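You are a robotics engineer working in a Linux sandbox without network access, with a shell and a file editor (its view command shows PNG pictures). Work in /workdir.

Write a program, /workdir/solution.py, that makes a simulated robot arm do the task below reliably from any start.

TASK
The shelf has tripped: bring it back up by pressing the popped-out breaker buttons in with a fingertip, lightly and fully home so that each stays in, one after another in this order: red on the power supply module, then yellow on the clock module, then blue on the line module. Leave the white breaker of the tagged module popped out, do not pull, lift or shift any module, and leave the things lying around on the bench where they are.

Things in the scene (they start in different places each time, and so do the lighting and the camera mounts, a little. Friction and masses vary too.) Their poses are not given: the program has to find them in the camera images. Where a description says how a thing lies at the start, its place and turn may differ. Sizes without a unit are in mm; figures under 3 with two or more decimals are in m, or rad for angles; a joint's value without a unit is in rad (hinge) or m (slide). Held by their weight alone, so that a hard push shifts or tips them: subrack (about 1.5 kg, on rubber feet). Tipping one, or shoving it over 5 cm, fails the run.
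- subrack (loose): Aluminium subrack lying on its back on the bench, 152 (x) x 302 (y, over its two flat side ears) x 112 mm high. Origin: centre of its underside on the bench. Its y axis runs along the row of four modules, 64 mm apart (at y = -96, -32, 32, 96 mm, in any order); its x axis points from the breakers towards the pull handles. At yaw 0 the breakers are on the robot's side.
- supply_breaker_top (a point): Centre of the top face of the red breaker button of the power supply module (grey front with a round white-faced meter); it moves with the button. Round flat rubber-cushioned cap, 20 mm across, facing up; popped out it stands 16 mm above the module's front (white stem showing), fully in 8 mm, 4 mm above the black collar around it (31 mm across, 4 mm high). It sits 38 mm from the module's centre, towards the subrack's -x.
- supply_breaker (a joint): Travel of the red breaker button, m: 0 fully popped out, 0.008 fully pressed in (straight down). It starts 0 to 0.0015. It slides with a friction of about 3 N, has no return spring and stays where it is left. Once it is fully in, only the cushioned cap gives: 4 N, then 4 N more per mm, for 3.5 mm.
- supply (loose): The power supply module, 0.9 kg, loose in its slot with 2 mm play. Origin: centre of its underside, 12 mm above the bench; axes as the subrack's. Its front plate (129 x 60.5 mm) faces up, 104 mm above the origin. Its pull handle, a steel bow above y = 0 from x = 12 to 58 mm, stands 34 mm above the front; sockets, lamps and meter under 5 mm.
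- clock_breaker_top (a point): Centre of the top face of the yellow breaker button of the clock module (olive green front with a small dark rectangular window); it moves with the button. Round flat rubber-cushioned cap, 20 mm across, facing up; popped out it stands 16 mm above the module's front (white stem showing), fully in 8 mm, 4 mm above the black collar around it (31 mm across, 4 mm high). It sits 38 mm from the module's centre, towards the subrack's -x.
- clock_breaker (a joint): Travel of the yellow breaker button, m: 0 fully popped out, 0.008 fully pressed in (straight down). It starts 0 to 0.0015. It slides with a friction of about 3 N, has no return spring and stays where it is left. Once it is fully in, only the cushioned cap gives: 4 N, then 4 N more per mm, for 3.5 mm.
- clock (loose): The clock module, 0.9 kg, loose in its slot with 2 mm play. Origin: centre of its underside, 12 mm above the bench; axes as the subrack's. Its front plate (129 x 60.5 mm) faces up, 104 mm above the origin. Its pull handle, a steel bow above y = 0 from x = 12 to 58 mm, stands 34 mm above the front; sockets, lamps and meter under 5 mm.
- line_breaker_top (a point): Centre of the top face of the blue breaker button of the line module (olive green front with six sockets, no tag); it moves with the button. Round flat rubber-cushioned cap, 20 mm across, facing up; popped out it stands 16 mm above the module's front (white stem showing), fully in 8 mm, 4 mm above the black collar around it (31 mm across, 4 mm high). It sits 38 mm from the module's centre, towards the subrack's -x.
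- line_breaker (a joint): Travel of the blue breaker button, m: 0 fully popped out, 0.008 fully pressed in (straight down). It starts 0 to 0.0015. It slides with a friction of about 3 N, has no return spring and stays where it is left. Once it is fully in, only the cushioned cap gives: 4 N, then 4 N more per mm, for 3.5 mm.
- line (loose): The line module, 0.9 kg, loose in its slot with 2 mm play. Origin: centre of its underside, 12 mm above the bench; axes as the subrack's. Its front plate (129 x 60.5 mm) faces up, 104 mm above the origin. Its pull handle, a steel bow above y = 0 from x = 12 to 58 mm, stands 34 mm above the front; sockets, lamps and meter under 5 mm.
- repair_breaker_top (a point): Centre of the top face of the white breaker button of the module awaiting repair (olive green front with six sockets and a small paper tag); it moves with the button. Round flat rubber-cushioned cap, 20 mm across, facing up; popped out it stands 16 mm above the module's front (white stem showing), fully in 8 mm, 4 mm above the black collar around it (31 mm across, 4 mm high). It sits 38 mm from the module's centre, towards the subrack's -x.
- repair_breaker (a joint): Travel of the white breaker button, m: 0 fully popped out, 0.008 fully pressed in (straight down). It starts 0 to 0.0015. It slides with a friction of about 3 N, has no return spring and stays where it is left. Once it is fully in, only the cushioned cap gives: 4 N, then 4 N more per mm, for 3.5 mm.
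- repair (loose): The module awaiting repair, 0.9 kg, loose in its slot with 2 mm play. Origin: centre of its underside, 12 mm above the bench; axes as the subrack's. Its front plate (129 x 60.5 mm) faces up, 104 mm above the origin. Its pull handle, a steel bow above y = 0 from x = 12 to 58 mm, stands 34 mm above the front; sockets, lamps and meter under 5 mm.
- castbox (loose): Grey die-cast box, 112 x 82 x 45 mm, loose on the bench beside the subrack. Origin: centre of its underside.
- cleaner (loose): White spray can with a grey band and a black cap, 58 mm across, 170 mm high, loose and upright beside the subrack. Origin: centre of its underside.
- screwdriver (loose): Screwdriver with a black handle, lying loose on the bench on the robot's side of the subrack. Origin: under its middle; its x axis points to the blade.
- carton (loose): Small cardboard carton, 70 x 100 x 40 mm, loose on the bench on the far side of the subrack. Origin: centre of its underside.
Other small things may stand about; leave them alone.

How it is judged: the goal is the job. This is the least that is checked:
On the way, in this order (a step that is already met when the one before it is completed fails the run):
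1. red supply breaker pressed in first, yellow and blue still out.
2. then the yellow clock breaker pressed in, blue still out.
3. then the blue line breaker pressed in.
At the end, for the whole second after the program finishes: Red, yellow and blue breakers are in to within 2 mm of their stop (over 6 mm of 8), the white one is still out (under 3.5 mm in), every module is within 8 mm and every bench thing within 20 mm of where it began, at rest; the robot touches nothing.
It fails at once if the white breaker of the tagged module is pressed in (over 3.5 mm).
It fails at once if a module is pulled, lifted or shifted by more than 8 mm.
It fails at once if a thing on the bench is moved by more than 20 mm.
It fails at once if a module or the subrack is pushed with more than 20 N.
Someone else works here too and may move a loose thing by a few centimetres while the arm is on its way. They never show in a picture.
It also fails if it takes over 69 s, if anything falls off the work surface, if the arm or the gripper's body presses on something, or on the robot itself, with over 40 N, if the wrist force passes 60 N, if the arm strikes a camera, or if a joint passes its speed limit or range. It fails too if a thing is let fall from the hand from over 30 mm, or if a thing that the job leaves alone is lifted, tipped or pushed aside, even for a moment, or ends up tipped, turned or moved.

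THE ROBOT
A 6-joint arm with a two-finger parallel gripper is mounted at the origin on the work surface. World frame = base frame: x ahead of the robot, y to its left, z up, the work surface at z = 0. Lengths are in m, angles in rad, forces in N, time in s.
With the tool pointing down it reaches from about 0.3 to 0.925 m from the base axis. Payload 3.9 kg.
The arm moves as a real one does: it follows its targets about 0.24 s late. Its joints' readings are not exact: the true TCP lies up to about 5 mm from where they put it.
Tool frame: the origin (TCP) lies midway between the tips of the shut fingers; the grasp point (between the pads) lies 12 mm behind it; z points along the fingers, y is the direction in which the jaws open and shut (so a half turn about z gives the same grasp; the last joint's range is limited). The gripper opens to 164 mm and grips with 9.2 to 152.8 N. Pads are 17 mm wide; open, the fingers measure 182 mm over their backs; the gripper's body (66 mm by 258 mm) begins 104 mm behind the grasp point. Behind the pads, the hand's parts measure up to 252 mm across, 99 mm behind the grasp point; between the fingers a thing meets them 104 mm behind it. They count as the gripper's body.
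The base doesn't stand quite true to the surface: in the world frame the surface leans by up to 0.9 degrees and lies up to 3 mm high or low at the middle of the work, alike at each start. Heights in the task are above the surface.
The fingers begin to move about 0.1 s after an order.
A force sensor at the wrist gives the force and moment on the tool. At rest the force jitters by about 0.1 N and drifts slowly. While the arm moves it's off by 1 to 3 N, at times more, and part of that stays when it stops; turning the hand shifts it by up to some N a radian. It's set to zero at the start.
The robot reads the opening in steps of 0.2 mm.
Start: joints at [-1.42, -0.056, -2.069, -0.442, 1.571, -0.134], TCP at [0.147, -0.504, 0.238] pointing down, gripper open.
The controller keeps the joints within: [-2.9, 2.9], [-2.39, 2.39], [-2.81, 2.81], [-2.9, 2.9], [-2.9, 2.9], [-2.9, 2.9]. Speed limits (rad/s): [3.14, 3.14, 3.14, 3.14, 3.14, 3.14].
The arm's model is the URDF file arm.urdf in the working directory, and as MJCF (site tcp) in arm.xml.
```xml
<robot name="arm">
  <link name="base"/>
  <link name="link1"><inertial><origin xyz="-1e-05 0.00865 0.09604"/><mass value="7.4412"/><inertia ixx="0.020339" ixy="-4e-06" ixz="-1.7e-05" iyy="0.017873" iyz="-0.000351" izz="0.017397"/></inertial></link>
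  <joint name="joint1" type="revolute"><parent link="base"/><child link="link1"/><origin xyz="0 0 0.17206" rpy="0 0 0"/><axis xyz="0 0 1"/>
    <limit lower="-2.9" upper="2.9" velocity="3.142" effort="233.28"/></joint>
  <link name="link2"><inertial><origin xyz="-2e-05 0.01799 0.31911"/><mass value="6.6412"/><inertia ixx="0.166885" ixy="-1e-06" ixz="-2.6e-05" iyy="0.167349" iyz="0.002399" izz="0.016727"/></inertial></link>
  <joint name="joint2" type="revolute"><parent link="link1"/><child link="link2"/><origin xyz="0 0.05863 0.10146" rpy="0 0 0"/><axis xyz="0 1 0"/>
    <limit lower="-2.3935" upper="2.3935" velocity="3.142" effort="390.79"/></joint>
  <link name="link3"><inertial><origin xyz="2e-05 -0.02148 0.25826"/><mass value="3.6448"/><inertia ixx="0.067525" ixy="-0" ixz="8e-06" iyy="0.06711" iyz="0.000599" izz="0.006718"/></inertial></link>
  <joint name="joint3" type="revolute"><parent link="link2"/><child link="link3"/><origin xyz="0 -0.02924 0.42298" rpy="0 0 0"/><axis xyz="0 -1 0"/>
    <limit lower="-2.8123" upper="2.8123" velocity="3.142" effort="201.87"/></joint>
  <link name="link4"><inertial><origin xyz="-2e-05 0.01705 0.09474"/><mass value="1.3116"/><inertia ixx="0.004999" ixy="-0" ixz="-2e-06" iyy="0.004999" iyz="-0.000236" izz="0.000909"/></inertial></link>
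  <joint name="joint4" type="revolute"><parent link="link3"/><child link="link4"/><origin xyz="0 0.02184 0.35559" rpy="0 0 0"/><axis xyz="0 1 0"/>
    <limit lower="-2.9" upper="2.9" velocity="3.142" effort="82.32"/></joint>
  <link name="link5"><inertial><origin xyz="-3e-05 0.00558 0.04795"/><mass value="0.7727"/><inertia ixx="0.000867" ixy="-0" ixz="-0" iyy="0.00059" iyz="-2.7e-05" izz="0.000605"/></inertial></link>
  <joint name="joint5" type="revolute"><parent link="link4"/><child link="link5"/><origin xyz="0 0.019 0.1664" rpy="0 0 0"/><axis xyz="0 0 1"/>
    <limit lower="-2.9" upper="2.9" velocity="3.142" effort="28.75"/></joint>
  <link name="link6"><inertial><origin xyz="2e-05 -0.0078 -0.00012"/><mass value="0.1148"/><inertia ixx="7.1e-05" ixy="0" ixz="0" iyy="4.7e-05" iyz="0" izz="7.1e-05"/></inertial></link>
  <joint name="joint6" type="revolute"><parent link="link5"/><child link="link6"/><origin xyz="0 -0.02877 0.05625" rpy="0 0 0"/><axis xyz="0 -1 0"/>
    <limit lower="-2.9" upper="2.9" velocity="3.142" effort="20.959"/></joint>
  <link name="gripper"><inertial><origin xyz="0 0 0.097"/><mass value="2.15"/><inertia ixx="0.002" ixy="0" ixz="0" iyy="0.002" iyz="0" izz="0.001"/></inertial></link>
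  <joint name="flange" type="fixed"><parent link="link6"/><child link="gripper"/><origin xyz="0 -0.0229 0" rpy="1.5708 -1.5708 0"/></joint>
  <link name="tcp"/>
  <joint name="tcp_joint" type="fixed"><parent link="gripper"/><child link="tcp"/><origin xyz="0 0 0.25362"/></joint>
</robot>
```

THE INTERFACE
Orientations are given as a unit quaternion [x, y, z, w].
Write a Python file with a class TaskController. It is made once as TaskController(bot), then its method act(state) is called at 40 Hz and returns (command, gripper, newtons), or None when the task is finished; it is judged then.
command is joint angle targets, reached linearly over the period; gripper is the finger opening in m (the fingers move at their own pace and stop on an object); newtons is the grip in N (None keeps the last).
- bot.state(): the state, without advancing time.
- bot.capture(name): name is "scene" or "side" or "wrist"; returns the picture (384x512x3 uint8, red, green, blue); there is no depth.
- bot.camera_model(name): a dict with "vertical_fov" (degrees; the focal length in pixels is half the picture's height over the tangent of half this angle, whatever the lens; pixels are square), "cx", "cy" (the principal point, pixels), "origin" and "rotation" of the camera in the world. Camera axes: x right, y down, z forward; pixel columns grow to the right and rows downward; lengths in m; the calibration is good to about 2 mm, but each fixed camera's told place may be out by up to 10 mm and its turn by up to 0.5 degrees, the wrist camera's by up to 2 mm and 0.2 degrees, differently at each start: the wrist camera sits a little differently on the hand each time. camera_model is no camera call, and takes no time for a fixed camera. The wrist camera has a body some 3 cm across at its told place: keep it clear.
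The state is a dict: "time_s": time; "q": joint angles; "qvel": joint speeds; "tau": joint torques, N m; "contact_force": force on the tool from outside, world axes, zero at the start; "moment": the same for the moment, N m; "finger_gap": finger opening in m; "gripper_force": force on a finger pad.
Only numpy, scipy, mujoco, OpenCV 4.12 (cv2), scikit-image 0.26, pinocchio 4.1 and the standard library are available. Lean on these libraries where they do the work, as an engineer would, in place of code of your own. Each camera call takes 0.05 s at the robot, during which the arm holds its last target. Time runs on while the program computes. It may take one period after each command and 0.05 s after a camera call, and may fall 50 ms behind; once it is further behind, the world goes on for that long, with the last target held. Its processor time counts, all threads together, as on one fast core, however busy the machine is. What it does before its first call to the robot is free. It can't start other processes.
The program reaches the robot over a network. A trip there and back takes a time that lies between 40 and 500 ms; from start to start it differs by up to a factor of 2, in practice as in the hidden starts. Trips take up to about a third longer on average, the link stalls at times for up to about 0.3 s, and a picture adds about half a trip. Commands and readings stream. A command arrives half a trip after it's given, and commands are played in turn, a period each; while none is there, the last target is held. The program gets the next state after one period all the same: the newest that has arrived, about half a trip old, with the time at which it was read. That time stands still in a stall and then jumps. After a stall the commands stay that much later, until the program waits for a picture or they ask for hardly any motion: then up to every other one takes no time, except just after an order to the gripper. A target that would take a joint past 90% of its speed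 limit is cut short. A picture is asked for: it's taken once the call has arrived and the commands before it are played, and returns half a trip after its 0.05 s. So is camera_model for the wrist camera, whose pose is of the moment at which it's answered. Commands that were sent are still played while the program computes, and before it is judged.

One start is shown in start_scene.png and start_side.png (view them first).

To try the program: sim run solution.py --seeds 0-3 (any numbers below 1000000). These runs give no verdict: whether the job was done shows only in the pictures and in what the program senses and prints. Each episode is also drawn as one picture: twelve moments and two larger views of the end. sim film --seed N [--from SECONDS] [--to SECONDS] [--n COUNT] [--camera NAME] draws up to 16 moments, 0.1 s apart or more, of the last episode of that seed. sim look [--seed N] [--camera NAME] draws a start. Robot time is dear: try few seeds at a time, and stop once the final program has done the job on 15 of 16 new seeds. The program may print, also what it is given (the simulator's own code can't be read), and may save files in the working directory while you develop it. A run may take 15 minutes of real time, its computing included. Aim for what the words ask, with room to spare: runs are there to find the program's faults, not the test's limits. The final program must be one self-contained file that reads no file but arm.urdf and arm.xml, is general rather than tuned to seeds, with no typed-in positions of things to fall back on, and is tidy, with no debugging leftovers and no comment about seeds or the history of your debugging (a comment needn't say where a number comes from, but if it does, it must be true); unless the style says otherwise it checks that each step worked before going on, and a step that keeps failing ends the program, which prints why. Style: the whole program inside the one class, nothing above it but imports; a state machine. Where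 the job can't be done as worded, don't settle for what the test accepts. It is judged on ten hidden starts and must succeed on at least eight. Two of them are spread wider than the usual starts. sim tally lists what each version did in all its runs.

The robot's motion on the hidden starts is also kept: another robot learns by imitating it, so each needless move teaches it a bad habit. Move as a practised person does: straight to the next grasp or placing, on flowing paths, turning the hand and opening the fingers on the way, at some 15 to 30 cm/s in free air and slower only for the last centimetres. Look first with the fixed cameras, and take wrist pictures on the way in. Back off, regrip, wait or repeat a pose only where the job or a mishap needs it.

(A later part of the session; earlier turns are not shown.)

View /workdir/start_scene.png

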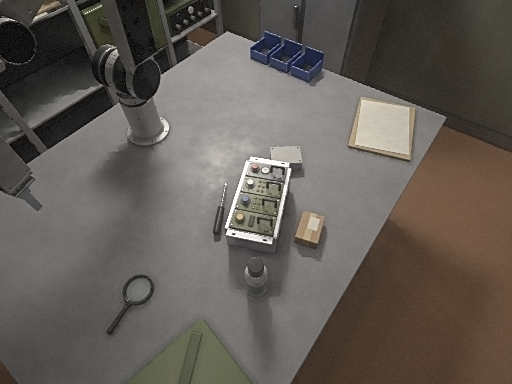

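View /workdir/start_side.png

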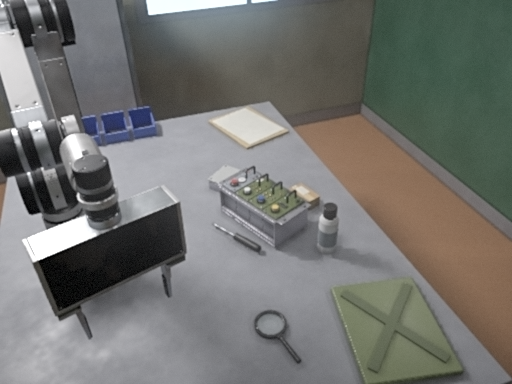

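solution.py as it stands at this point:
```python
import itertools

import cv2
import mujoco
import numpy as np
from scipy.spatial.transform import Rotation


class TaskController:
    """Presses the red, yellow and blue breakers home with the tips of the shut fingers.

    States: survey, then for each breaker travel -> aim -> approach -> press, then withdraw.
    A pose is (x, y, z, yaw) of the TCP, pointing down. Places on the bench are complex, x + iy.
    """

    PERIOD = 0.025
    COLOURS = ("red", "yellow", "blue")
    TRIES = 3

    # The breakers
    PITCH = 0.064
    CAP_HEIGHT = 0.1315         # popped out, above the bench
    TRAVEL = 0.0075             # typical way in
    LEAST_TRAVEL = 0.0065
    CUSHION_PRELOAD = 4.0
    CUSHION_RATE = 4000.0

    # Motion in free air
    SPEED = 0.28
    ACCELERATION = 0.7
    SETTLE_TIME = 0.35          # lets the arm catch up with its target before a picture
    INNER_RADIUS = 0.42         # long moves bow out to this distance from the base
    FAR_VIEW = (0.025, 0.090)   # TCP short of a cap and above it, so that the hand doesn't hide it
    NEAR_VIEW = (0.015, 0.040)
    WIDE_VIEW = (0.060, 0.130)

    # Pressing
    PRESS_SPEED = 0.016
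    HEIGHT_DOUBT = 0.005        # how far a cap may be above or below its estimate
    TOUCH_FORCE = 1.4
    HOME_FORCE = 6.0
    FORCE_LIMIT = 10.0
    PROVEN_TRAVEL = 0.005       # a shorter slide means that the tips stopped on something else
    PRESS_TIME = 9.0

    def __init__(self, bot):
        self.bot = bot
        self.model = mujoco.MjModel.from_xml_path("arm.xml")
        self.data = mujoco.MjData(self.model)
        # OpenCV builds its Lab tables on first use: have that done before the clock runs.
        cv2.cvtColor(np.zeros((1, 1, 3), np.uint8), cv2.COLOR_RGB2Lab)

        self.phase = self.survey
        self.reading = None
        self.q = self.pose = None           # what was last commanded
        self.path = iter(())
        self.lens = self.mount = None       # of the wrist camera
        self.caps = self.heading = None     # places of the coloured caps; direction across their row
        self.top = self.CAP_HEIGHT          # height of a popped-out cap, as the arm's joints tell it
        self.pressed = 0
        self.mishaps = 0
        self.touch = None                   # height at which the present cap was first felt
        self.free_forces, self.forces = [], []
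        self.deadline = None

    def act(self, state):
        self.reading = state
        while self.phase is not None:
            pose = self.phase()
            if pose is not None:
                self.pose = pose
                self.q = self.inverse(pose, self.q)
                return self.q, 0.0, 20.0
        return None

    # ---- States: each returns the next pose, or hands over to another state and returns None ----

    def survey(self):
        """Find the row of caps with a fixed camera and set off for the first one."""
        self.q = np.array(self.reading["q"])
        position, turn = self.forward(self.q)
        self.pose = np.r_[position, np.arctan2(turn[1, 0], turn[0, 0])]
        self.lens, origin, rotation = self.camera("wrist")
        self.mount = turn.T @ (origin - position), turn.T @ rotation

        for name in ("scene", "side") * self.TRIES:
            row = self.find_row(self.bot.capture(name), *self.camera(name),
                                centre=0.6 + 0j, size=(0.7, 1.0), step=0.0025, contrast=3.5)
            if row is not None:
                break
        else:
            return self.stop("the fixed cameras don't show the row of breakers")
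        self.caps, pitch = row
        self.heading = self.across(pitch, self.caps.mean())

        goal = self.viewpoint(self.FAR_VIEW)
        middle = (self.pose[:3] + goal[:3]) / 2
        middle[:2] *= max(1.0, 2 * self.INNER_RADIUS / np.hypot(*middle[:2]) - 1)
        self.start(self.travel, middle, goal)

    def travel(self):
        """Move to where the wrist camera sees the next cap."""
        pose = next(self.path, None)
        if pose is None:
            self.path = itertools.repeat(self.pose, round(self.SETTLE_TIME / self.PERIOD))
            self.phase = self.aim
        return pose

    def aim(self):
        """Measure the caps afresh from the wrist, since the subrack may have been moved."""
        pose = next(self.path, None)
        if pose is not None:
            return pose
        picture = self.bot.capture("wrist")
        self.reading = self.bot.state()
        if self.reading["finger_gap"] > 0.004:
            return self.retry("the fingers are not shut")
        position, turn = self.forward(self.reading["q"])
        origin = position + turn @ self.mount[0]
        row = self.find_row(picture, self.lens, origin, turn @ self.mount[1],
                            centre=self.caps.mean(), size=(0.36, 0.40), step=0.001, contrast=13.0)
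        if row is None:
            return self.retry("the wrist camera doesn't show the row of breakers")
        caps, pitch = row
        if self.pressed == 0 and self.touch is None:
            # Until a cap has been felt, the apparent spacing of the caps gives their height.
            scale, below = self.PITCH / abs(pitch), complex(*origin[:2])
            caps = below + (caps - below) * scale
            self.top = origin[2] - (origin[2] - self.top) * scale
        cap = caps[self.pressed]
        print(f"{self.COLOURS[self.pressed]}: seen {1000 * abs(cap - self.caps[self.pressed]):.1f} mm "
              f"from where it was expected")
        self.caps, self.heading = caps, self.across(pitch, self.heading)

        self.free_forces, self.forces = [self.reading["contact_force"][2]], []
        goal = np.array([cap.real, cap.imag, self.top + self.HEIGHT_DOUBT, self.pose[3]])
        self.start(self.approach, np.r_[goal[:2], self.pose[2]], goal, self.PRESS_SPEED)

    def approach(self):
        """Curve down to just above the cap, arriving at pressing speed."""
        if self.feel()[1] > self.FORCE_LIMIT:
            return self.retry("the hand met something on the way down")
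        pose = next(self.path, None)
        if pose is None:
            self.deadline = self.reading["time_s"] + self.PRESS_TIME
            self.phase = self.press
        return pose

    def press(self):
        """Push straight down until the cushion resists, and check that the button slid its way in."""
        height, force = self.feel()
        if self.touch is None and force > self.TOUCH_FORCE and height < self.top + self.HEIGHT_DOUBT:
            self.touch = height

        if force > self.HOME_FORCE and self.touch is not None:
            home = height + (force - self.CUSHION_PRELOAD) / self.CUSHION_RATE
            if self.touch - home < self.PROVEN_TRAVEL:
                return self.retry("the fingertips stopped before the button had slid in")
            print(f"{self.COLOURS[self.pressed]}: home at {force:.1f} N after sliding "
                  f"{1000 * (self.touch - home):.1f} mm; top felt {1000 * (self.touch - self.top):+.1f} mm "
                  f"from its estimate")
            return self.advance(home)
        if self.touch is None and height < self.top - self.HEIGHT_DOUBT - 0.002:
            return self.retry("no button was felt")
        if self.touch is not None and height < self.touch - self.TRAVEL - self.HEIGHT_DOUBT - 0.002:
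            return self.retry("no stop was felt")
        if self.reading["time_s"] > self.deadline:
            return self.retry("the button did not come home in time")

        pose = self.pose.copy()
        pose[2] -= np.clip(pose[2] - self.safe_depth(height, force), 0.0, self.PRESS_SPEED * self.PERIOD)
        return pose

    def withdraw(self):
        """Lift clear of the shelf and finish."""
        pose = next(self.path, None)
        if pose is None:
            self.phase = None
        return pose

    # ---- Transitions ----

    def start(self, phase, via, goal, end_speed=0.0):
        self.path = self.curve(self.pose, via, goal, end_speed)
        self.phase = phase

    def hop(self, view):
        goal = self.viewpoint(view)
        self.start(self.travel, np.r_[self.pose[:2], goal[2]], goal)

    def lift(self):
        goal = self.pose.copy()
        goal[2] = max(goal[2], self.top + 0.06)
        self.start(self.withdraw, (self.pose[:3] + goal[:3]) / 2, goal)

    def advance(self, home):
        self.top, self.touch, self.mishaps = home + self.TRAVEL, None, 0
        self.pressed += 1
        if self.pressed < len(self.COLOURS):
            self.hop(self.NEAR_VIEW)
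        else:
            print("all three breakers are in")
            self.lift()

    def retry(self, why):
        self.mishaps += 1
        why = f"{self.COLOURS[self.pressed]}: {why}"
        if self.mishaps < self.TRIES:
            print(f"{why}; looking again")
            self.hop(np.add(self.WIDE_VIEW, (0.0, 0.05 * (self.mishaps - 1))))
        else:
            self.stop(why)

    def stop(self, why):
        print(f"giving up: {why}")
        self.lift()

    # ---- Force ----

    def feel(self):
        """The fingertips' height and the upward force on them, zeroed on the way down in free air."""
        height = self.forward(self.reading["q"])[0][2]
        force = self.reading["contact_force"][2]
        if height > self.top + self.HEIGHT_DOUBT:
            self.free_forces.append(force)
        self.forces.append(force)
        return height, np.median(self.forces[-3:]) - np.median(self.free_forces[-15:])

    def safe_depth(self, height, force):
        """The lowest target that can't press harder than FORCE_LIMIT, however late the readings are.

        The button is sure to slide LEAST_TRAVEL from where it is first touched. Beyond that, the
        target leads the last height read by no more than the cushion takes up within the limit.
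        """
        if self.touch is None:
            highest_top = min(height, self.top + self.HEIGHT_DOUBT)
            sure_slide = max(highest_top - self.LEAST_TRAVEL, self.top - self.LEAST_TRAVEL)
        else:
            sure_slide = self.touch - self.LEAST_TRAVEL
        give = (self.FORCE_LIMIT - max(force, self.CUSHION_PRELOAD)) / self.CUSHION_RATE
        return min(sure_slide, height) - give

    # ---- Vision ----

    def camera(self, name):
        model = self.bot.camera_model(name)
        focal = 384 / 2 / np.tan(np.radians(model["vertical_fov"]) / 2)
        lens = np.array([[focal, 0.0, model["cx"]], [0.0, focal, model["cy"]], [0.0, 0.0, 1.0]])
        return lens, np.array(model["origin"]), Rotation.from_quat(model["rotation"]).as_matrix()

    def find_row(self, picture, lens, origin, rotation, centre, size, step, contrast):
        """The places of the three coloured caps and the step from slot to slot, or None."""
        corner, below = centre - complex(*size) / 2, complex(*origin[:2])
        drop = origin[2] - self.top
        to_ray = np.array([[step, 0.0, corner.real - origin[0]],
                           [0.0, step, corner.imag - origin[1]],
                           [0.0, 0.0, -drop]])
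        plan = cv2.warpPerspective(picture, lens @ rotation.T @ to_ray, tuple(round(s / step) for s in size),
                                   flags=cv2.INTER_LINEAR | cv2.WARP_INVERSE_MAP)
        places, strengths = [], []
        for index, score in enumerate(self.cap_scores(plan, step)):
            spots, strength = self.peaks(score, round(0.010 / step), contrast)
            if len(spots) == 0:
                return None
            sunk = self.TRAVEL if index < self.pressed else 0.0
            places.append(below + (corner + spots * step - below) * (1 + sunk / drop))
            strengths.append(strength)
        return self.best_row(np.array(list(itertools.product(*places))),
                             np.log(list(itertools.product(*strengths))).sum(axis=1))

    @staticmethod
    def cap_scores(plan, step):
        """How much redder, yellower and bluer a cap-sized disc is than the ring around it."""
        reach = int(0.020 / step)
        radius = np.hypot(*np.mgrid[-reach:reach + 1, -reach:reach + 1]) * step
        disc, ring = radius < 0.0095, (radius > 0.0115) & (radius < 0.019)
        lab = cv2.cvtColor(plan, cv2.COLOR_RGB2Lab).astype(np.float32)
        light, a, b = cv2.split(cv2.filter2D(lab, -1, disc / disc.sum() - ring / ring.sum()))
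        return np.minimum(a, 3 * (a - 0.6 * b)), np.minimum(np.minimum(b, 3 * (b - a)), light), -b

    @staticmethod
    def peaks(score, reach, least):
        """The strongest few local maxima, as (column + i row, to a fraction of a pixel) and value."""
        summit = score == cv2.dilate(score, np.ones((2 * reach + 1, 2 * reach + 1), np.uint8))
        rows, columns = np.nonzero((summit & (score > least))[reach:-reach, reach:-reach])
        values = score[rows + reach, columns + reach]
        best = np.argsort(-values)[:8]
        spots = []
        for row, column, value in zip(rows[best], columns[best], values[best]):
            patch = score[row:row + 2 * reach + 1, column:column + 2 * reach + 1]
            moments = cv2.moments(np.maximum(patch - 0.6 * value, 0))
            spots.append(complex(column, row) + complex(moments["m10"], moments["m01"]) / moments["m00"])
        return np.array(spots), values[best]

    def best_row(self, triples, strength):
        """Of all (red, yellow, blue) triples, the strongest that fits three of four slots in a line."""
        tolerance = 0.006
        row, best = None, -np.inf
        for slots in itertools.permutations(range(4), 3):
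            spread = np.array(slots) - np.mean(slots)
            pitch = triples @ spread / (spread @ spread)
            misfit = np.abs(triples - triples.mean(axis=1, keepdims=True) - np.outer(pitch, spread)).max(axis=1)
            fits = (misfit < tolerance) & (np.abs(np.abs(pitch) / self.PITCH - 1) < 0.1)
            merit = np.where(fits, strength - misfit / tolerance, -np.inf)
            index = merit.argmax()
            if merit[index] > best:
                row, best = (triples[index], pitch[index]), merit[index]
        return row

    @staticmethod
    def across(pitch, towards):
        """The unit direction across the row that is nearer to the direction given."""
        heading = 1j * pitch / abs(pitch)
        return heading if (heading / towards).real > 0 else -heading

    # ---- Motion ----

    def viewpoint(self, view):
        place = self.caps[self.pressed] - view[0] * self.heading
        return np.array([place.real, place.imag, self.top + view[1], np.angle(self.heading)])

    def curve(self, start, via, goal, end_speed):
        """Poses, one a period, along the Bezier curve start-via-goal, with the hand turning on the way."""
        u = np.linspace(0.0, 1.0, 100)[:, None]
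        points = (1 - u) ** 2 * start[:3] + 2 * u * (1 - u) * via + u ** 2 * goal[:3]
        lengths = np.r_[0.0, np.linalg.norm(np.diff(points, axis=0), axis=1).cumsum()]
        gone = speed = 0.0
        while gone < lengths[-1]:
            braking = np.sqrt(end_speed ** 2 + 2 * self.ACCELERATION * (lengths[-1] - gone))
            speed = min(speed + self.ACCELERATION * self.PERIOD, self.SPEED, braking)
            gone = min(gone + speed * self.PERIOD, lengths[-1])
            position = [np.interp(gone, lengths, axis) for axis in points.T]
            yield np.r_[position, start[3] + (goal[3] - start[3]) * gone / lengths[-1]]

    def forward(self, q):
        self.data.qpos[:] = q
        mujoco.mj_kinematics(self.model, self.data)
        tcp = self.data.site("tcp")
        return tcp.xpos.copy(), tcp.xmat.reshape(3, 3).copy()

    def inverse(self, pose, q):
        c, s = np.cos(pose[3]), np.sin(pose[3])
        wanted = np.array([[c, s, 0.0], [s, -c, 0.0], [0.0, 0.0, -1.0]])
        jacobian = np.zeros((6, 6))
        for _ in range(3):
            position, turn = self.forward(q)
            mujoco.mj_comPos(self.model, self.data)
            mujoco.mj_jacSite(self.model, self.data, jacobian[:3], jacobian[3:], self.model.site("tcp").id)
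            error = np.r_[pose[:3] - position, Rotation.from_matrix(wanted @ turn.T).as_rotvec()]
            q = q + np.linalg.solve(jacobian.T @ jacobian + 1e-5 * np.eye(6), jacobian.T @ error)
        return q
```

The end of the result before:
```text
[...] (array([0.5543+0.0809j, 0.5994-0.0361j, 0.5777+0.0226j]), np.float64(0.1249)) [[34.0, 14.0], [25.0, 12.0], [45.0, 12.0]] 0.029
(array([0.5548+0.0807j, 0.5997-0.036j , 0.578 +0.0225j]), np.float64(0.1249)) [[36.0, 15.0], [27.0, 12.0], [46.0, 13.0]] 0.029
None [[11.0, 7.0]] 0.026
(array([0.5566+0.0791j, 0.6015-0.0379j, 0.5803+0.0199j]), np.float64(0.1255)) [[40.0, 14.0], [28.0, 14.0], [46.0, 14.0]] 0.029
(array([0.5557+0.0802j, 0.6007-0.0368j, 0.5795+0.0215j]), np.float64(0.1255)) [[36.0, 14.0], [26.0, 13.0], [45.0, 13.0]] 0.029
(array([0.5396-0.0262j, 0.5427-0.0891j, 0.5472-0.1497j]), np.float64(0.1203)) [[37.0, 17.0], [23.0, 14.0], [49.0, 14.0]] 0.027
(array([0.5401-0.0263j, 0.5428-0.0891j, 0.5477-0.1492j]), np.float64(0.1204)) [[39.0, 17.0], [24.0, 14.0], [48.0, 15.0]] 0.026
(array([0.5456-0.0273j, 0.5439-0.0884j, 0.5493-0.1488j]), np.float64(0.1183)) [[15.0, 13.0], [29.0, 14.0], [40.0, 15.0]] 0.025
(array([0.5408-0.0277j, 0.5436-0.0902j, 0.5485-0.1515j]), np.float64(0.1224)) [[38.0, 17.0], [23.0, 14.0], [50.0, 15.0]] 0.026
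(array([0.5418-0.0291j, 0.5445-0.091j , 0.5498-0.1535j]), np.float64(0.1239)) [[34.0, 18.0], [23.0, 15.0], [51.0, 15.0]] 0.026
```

```bash
cd /workdir; sim run dbg.py --seeds 0-2; cat > l.py <<'E'
import pickle,glob,sys,numpy as np,cv2
fs=sorted(glob.glob('data/r_*'))[-int(sys.argv[1]):]
rows=[]
for f in fs:
    log,pics=pickle.load(open(f,'rb'))
    im=np.full((300,1800,3),255,np.uint8)
    t=np.array([l[0] for l in log]);X=t/max(t[-1],15)*1790
    def pl(y,c): cv2.polylines(im,[np.c_[X,np.clip(y,-5,305)].astype(np.int32)],False,c,1,cv2.LINE_AA)
    for v in range(0,14,2): pl(t*0+270-v*20,(225,225,225))
    for s in range(int(t[-1])+1): cv2.putText(im,str(s),(int(s/max(t[-1],15)*1790),295),0,.4,(0,0,0))
    pl(270-(np.array([l[2][2] for l in log])-.11)*5000,(255,0,0));pl(270-(np.array([l[3][2] for l in log])-.11)*5000,(0,160,0))
    pl(270-np.array([l[4][2] for l in log])*20,(0,0,255))
    rows.append(im);print(f,[round(log[i][5],4) for i in range(1,len(log)) if log[i][5]!=log[i-1][5]])
cv2.imwrite('o.png',np.vstack(rows))
E
python l.py 3
```

View /workdir/o.png

```text
seed 0: ran (15.46 s)
  peaks (forces smoothed over 0.04 s; joint_speed as a share of its limit): {'wrist_N': 8.27, 'joint_speed': 0.19}
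  printed:
    red: seen 3.4 mm from where it was expected
    red: home at 6.1 N after sliding 6.4 mm; top felt -0.6 mm from its estimate
    yellow: seen 3.7 mm from where it was expected
    yellow: home at 6.1 N after sliding 7.2 mm; top felt -0.5 mm from its estimate
    blue: seen 3.3 mm from where it was expected
    blue: home at 6.0 N after sliding 6.9 mm; top felt -0.1 mm from its estimate
    all three breakers are in
seed 1: ran (15.84 s)
  peaks (forces smoothed over 0.04 s; joint_speed as a share of its limit): {'wrist_N': 8.91, 'joint_speed': 0.21}
  printed:
    red: seen 13.5 mm from where it was expected
    red: home at 6.1 N after sliding 6.5 mm; top felt +1.2 mm from its estimate
    yellow: seen 2.8 mm from where it was expected
    yellow: home at 6.1 N after sliding 7.2 mm; top felt -0.9 mm from its estimate
    blue: seen 3.6 mm from where it was expected
    blue: home at 6.3 N after sliding 6.4 mm; top felt -1.1 mm from its estimate
    all three breakers are in
seed 2: ran (15.67 s)
  peaks (forces smoothed over 0.04 s; joint_speed as a share of its limit): {'wrist_N': 9.14, 'joint_speed': 0.21}
  printed:
    red: seen 4.4 mm from where it was expected
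    red: home at 6.1 N after sliding 5.8 mm; top felt +4.7 mm from its estimate
    yellow: seen 2.6 mm from where it was expected
    yellow: home at 6.0 N after sliding 7.0 mm; top felt -0.8 mm from its estimate
    blue: seen 1.3 mm from where it was expected
    blue: home at 6.5 N after sliding 6.4 mm; top felt -1.5 mm from its estimate
    all three breakers are in
seed 0 drawn, picture: /workdir/pics/film_10_0.png
seed 1 drawn, picture: /workdir/pics/film_10_1.png
seed 2 drawn, picture: /workdir/pics/film_10_2.png
3 run
data/r_1799221620504.pkl [np.float64(0.1255), np.float64(0.126), np.float64(0.1258), np.float64(0.1263)]
data/r_1799221620664.pkl [np.float64(0.1251), np.float64(0.1272), np.float64(0.1266), np.float64(0.1266)]
data/r_1799221620672.pkl [np.float64(0.1205), np.float64(0.1269), np.float64(0.1266), np.float64(0.1262)]
```

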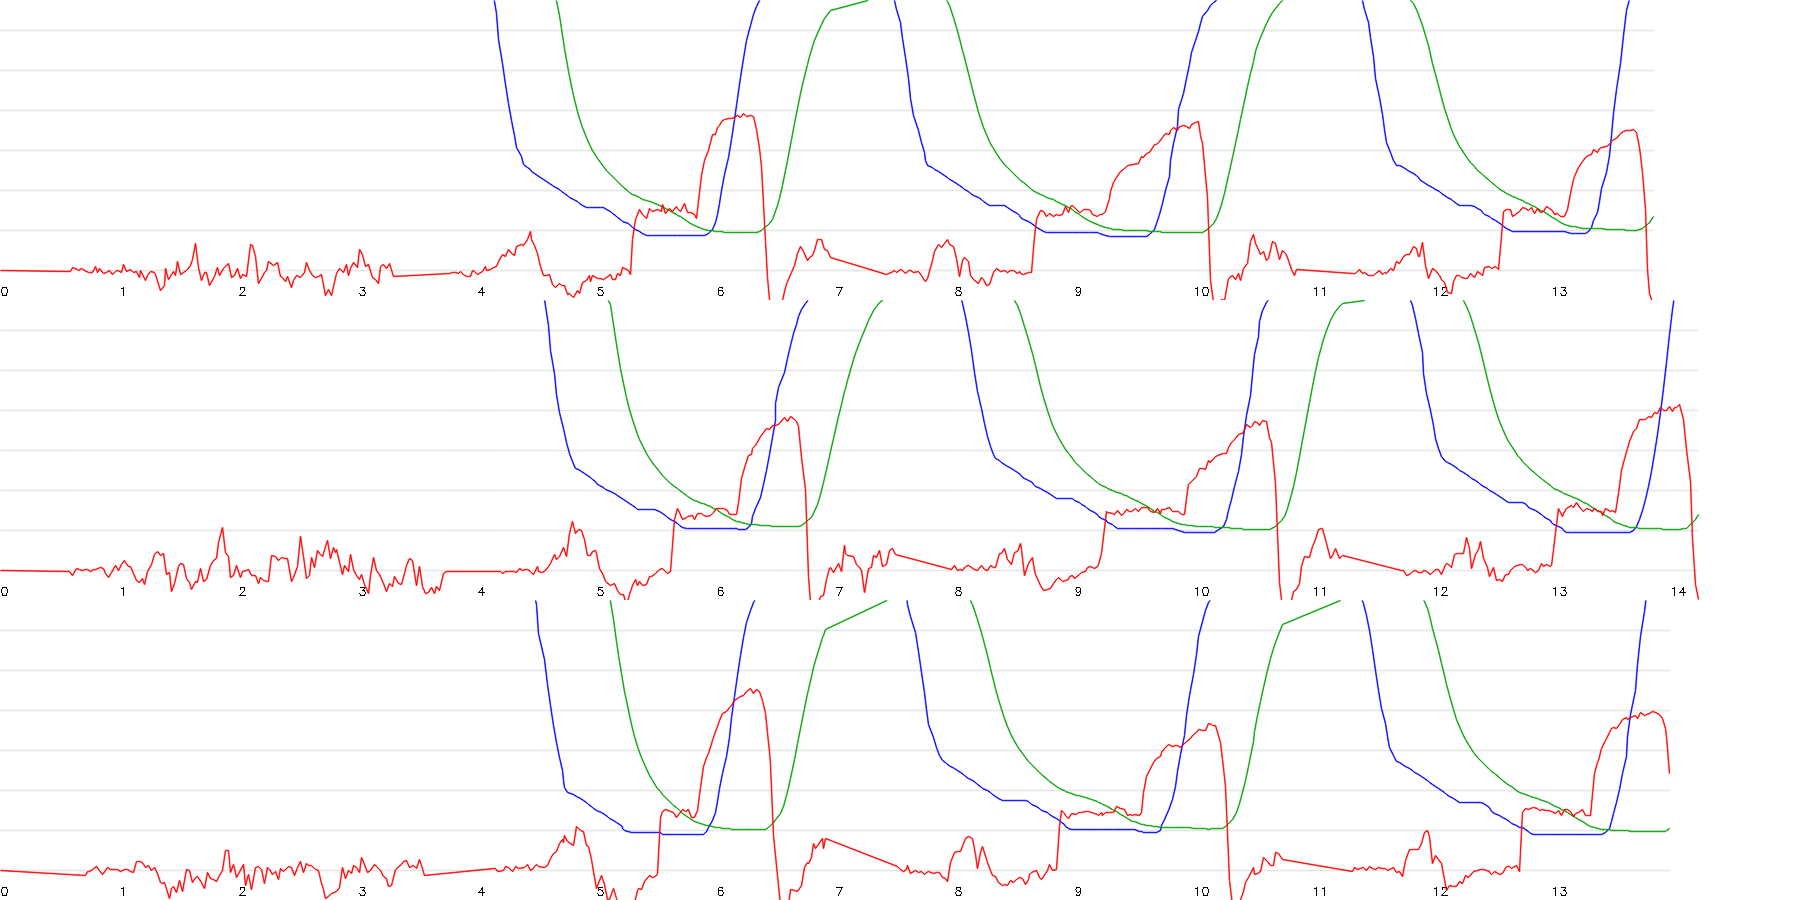

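```bash
cd /workdir; python - <<'E'
s=open('solution.py').read()
def rep(a,b):
    global s
    assert s.count(a)==1,a
    s=s.replace(a,b)
rep('''    # Motion in free air
''','''    # Least colour contrast of the red, yellow and blue cap; it blurs away in the fixed cameras
    FAR_CONTRAST = (3.5, 3.5, 3.5)
    NEAR_CONTRAST = (20.0, 13.0, 20.0)

    # Motion in free air
''')
rep("contrast=3.5","contrast=self.FAR_CONTRAST");rep("contrast=13.0","contrast=self.NEAR_CONTRAST")
rep("round(0.010 / step), contrast)","round(0.010 / step), contrast[index])")
rep("TOUCH_FORCE = 1.4","TOUCH_FORCE = 1.5");rep("FORCE_LIMIT = 10.0","FORCE_LIMIT = 12.0")
rep('''            # Until a cap has been felt, the apparent spacing of the caps gives their height.
            scale, below = self.PITCH / abs(pitch), complex(*origin[:2])
''','''            # Until a cap has been felt, take the mean of the height assumed so far and the height
            # that the apparent spacing of the caps gives: each is good to a few millimetres.
            scale, below = (1 + self.PITCH / abs(pitch)) / 2, complex(*origin[:2])
''')
rep('''        self.touch = None                   # height at which the present cap was first felt
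''','''        self.clear = None                   # last height at which nothing was felt
        self.touch = None                   # height at which the present cap was first met
''')
rep('''        if self.touch is None and force > self.TOUCH_FORCE and height < self.top + self.HEIGHT_DOUBT:
            self.touch = height
''','''        if self.touch is None and force > self.TOUCH_FORCE and height < self.top + 2 * self.HEIGHT_DOUBT:
            # Readings jump after a stall of the link, so date the touch to the last one without it.
            self.touch = min(self.clear, self.top + 2 * self.HEIGHT_DOUBT)
''')
rep('''        if self.touch is None and height < self.top - self.HEIGHT_DOUBT - 0.002:
            return self.retry("no button was felt")
        if self.touch is not None and height < self.touch - self.TRAVEL - self.HEIGHT_DOUBT - 0.002:
            return self.retry("no stop was felt")
''','''        lowest_top = self.top - self.HEIGHT_DOUBT - 0.003
        if self.touch is None and height < lowest_top:
            return self.retry("no button was felt")
        if height < lowest_top - self.TRAVEL:
            return self.retry("no stop was felt")
''')
rep('''        if height > self.top + self.HEIGHT_DOUBT:
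            self.free_forces.append(force)
        self.forces.append(force)
        return height, np.median(self.forces[-3:]) - np.median(self.free_forces[-15:])
''','''        if height > self.top + self.HEIGHT_DOUBT:
            self.free_forces.append(force)
        self.forces.append(force)
        zero = np.median(self.free_forces)
        if force - zero < self.TOUCH_FORCE:
            self.clear = height
        return height, np.median(self.forces[-3:]) - zero
''')
rep('''            highest_top = min(height, self.top + self.HEIGHT_DOUBT)
            sure_slide = max(highest_top - self.LEAST_TRAVEL, self.top - self.LEAST_TRAVEL)
''','''            sure_slide = np.clip(self.clear, self.top, self.top + self.HEIGHT_DOUBT) - self.LEAST_TRAVEL
''')
rep("PRESS_SPEED = 0.016","PRESS_SPEED = 0.015")
open('solution.py','w').write(s)
E
(sed 's/^class TaskController/class Base/' solution.py; cat dbg_tail.py) > dbg.py; sim run dbg.py --seeds 100-105; python l.py 6
cat > w.py <<'E'
import pickle,glob,sys,numpy as np,cv2
from solution import *
T=TaskController(None);pk=T.peaks;V=[]
def spy(*a):
    r=pk(a[0],a[1],2);V.append(r[1][:2].round().tolist());return pk(*a)
T.peaks=spy;rows=[]
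for f in sorted(glob.glob('data/r_*'))[-int(sys.argv[1]):]:
    log,pics=pickle.load(open(f,'rb'))
    for a,k,r,T.top,T.pressed in pics:
        V.clear();T.find_row(*a,**k);print(V,end=' | ')
    print();rows.append(np.hstack([p[0][0][40:250,:,::-1] for p in pics[-3:]]))
cv2.imwrite('o2.png',np.vstack(rows))
E
python w.py 6
```

View /workdir/o.png

View /workdir/o2.png

```text
seed 100: ran (15.49 s)
  peaks (forces smoothed over 0.04 s; joint_speed as a share of its limit): {'wrist_N': 8.96, 'joint_speed': 0.19}
  printed:
    red: seen 8.6 mm from where it was expected
    red: home at 6.0 N after sliding 7.5 mm; top felt -1.8 mm from its estimate
    yellow: seen 3.7 mm from where it was expected
    yellow: home at 6.1 N after sliding 8.3 mm; top felt +0.6 mm from its estimate
    blue: seen 3.6 mm from where it was expected
    blue: home at 6.1 N after sliding 7.0 mm; top felt -0.1 mm from its estimate
    all three breakers are in
seed 101: ran (17.51 s)
  peaks (forces smoothed over 0.04 s; joint_speed as a share of its limit): {'wrist_N': 9.01, 'joint_speed': 0.2}
  printed:
    red: seen 8.5 mm from where it was expected
    red: home at 6.1 N after sliding 7.5 mm; top felt -4.0 mm from its estimate
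    yellow: seen 3.4 mm from where it was expected
    yellow: home at 6.1 N after sliding 7.8 mm; top felt +0.9 mm from its estimate
    blue: seen 4.0 mm from where it was expected
    blue: home at 6.2 N after sliding 7.6 mm; top felt -0.1 mm from its estimate
    all three breakers are in
seed 102: ran (15.55 s)
  peaks (forces smoothed over 0.04 s; joint_speed as a share of its limit): {'wrist_N': 9.51, 'joint_speed': 0.19}
  printed:
    red: seen 5.8 mm from where it was expected
    red: home at 6.1 N after sliding 8.3 mm; top felt +0.8 mm from its estimate
    yellow: seen 2.3 mm from where it was expected
    yellow: home at 6.1 N after sliding 7.6 mm; top felt +0.5 mm from its estimate
    blue: seen 2.1 mm from where it was expected
    blue: home at 6.1 N after sliding 7.2 mm; top felt +0.1 mm from its estimate
    all three breakers are in
seed 103: ran (15.12 s)
  peaks (forces smoothed over 0.04 s; joint_speed as a share of its limit): {'wrist_N': 9.26, 'joint_speed': 0.21}
  printed:
    red: seen 17.4 mm from where it was expected
    red: home at 6.3 N after sliding 7.1 mm; top felt -3.9 mm from its estimate
    yellow: seen 2.6 mm from where it was expected
    yellow: home at 6.2 N after sliding 7.4 mm; top felt +0.2 mm from its estimate
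    blue: seen 3.8 mm from where it was expected
    blue: home at 6.2 N after sliding 7.2 mm; top felt -0.4 mm from its estimate
    all three breakers are in
seed 104: ran (17.16 s)
  peaks (forces smoothed over 0.04 s; joint_speed as a share of its limit): {'wrist_N': 9.48, 'joint_speed': 0.21}
  printed:
    red: seen 12.6 mm from where it was expected
    red: home at 6.1 N after sliding 8.1 mm; top felt -2.2 mm from its estimate
    yellow: seen 4.2 mm from where it was expected
    yellow: home at 6.4 N after sliding 8.3 mm; top felt +0.6 mm from its estimate
    blue: seen 3.9 mm from where it was expected
    blue: home at 6.0 N after sliding 7.9 mm; top felt +0.5 mm from its estimate
    all three breakers are in
seed 105: ran (23.14 s)
  peaks (forces smoothed over 0.04 s; joint_speed as a share of its limit): {'wrist_N': 9.82, 'joint_speed': 0.25}
  printed:
    red: seen 7.9 mm from where it was expected
    red: home at 6.0 N after sliding 7.9 mm; top felt -0.3 mm from its estimate
    yellow: the wrist camera doesn't show the row of breakers; looking again
    yellow: the wrist camera doesn't show the row of breakers; looking again
    yellow: seen 2.9 mm from where it was expected
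    yellow: home at 6.2 N after sliding 7.9 mm; top felt -0.4 mm from its estimate
    blue: seen 1.3 mm from where it was expected
    blue: home at 6.1 N after sliding 8.2 mm; top felt +1.2 mm from its estimate
    all three breakers are in
seed 100 drawn, picture: /workdir/pics/film_16_100.png
seed 101 drawn, picture: /workdir/pics/film_16_101.png
seed 102 drawn, picture: /workdir/pics/film_16_102.png
seed 103 drawn, picture: /workdir/pics/film_16_103.png
seed 104 drawn, picture: /workdir/pics/film_16_104.png
seed 105 drawn, picture: /workdir/pics/film_16_105.png
6 run
data/r_1799221679886.pkl [np.float64(0.1298), np.float64(0.1264), np.float64(0.1267), np.float64(0.1266)]
data/r_1799221680504.pkl [np.float64(0.1261), np.float64(0.1261), np.float64(0.1265), np.float64(0.1269)]
data/r_1799221681624.pkl [np.float64(0.1281), np.float64(0.1263), np.float64(0.1261), np.float64(0.1265)]
data/r_1799221682250.pkl [np.float64(0.1307), np.float64(0.1267), np.float64(0.1274), np.float64(0.1271)]
data/r_1799221698387.pkl [np.float64(0.1296), np.float64(0.1268), np.float64(0.1266), np.float64(0.1268)]
data/r_1799221704692.pkl [np.float64(0.1281), np.float64(0.1274), np.float64(0.1266), np.float64(0.1272)]
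[[15.0, 4.0], [10.0, 6.0], [16.0, 5.0]] | [[32.0, 12.0], [24.0, 11.0], [38.0, 13.0]] | [[27.0, 11.0], [27.0, 13.0], [36.0, 14.0]] | [[30.0, 12.0], [27.0, 12.0], [38.0, 14.0]] | 
[[11.0, 3.0], [10.0, 6.0], [10.0, 5.0]] | [[34.0, 6.0], [20.0, 13.0], [26.0, 14.0]] | [[28.0, 8.0], [23.0, 14.0], [31.0, 15.0]] | [[36.0, 15.0], [26.0, 15.0], [48.0, 15.0]] | 
[[11.0, 3.0], [12.0, 6.0], [11.0, 4.0]] | [[36.0, 11.0], [20.0, 11.0], [39.0, 12.0]] | [[34.0, 11.0], [20.0, 11.0], [40.0, 13.0]] | [[35.0, 14.0], [25.0, 14.0], [46.0, 12.0]] | 
[[10.0, 3.0], [8.0, 6.0], [12.0, 5.0]] | [[38.0, 15.0], [19.0, 12.0], [48.0, 14.0]] | [[29.0, 14.0], [27.0, 14.0], [40.0, 15.0]] | [[32.0, 18.0], [25.0, 16.0], [53.0, 15.0]] | 
[[9.0, 4.0], [11.0, 6.0], [13.0, 5.0]] | [[31.0, 14.0], [20.0, 12.0], [46.0, 13.0]] | [[29.0, 10.0], [25.0, 13.0], [36.0, 10.0]] | [[27.0, 14.0], [19.0, 14.0], [46.0, 11.0]] | 
[[8.0, 3.0], [7.0, 5.0], [9.0, 5.0]] | [[38.0, 13.0], [18.0, 10.0], [37.0, 10.0]] | [[11.0, 8.0]] | [[19.0, 12.0]] | [[22.0, 13.0], [22.0, 12.0], [39.0, 10.0]] | [[37.0, 16.0], [19.0, 15.0], [46.0, 11.0]] |
```

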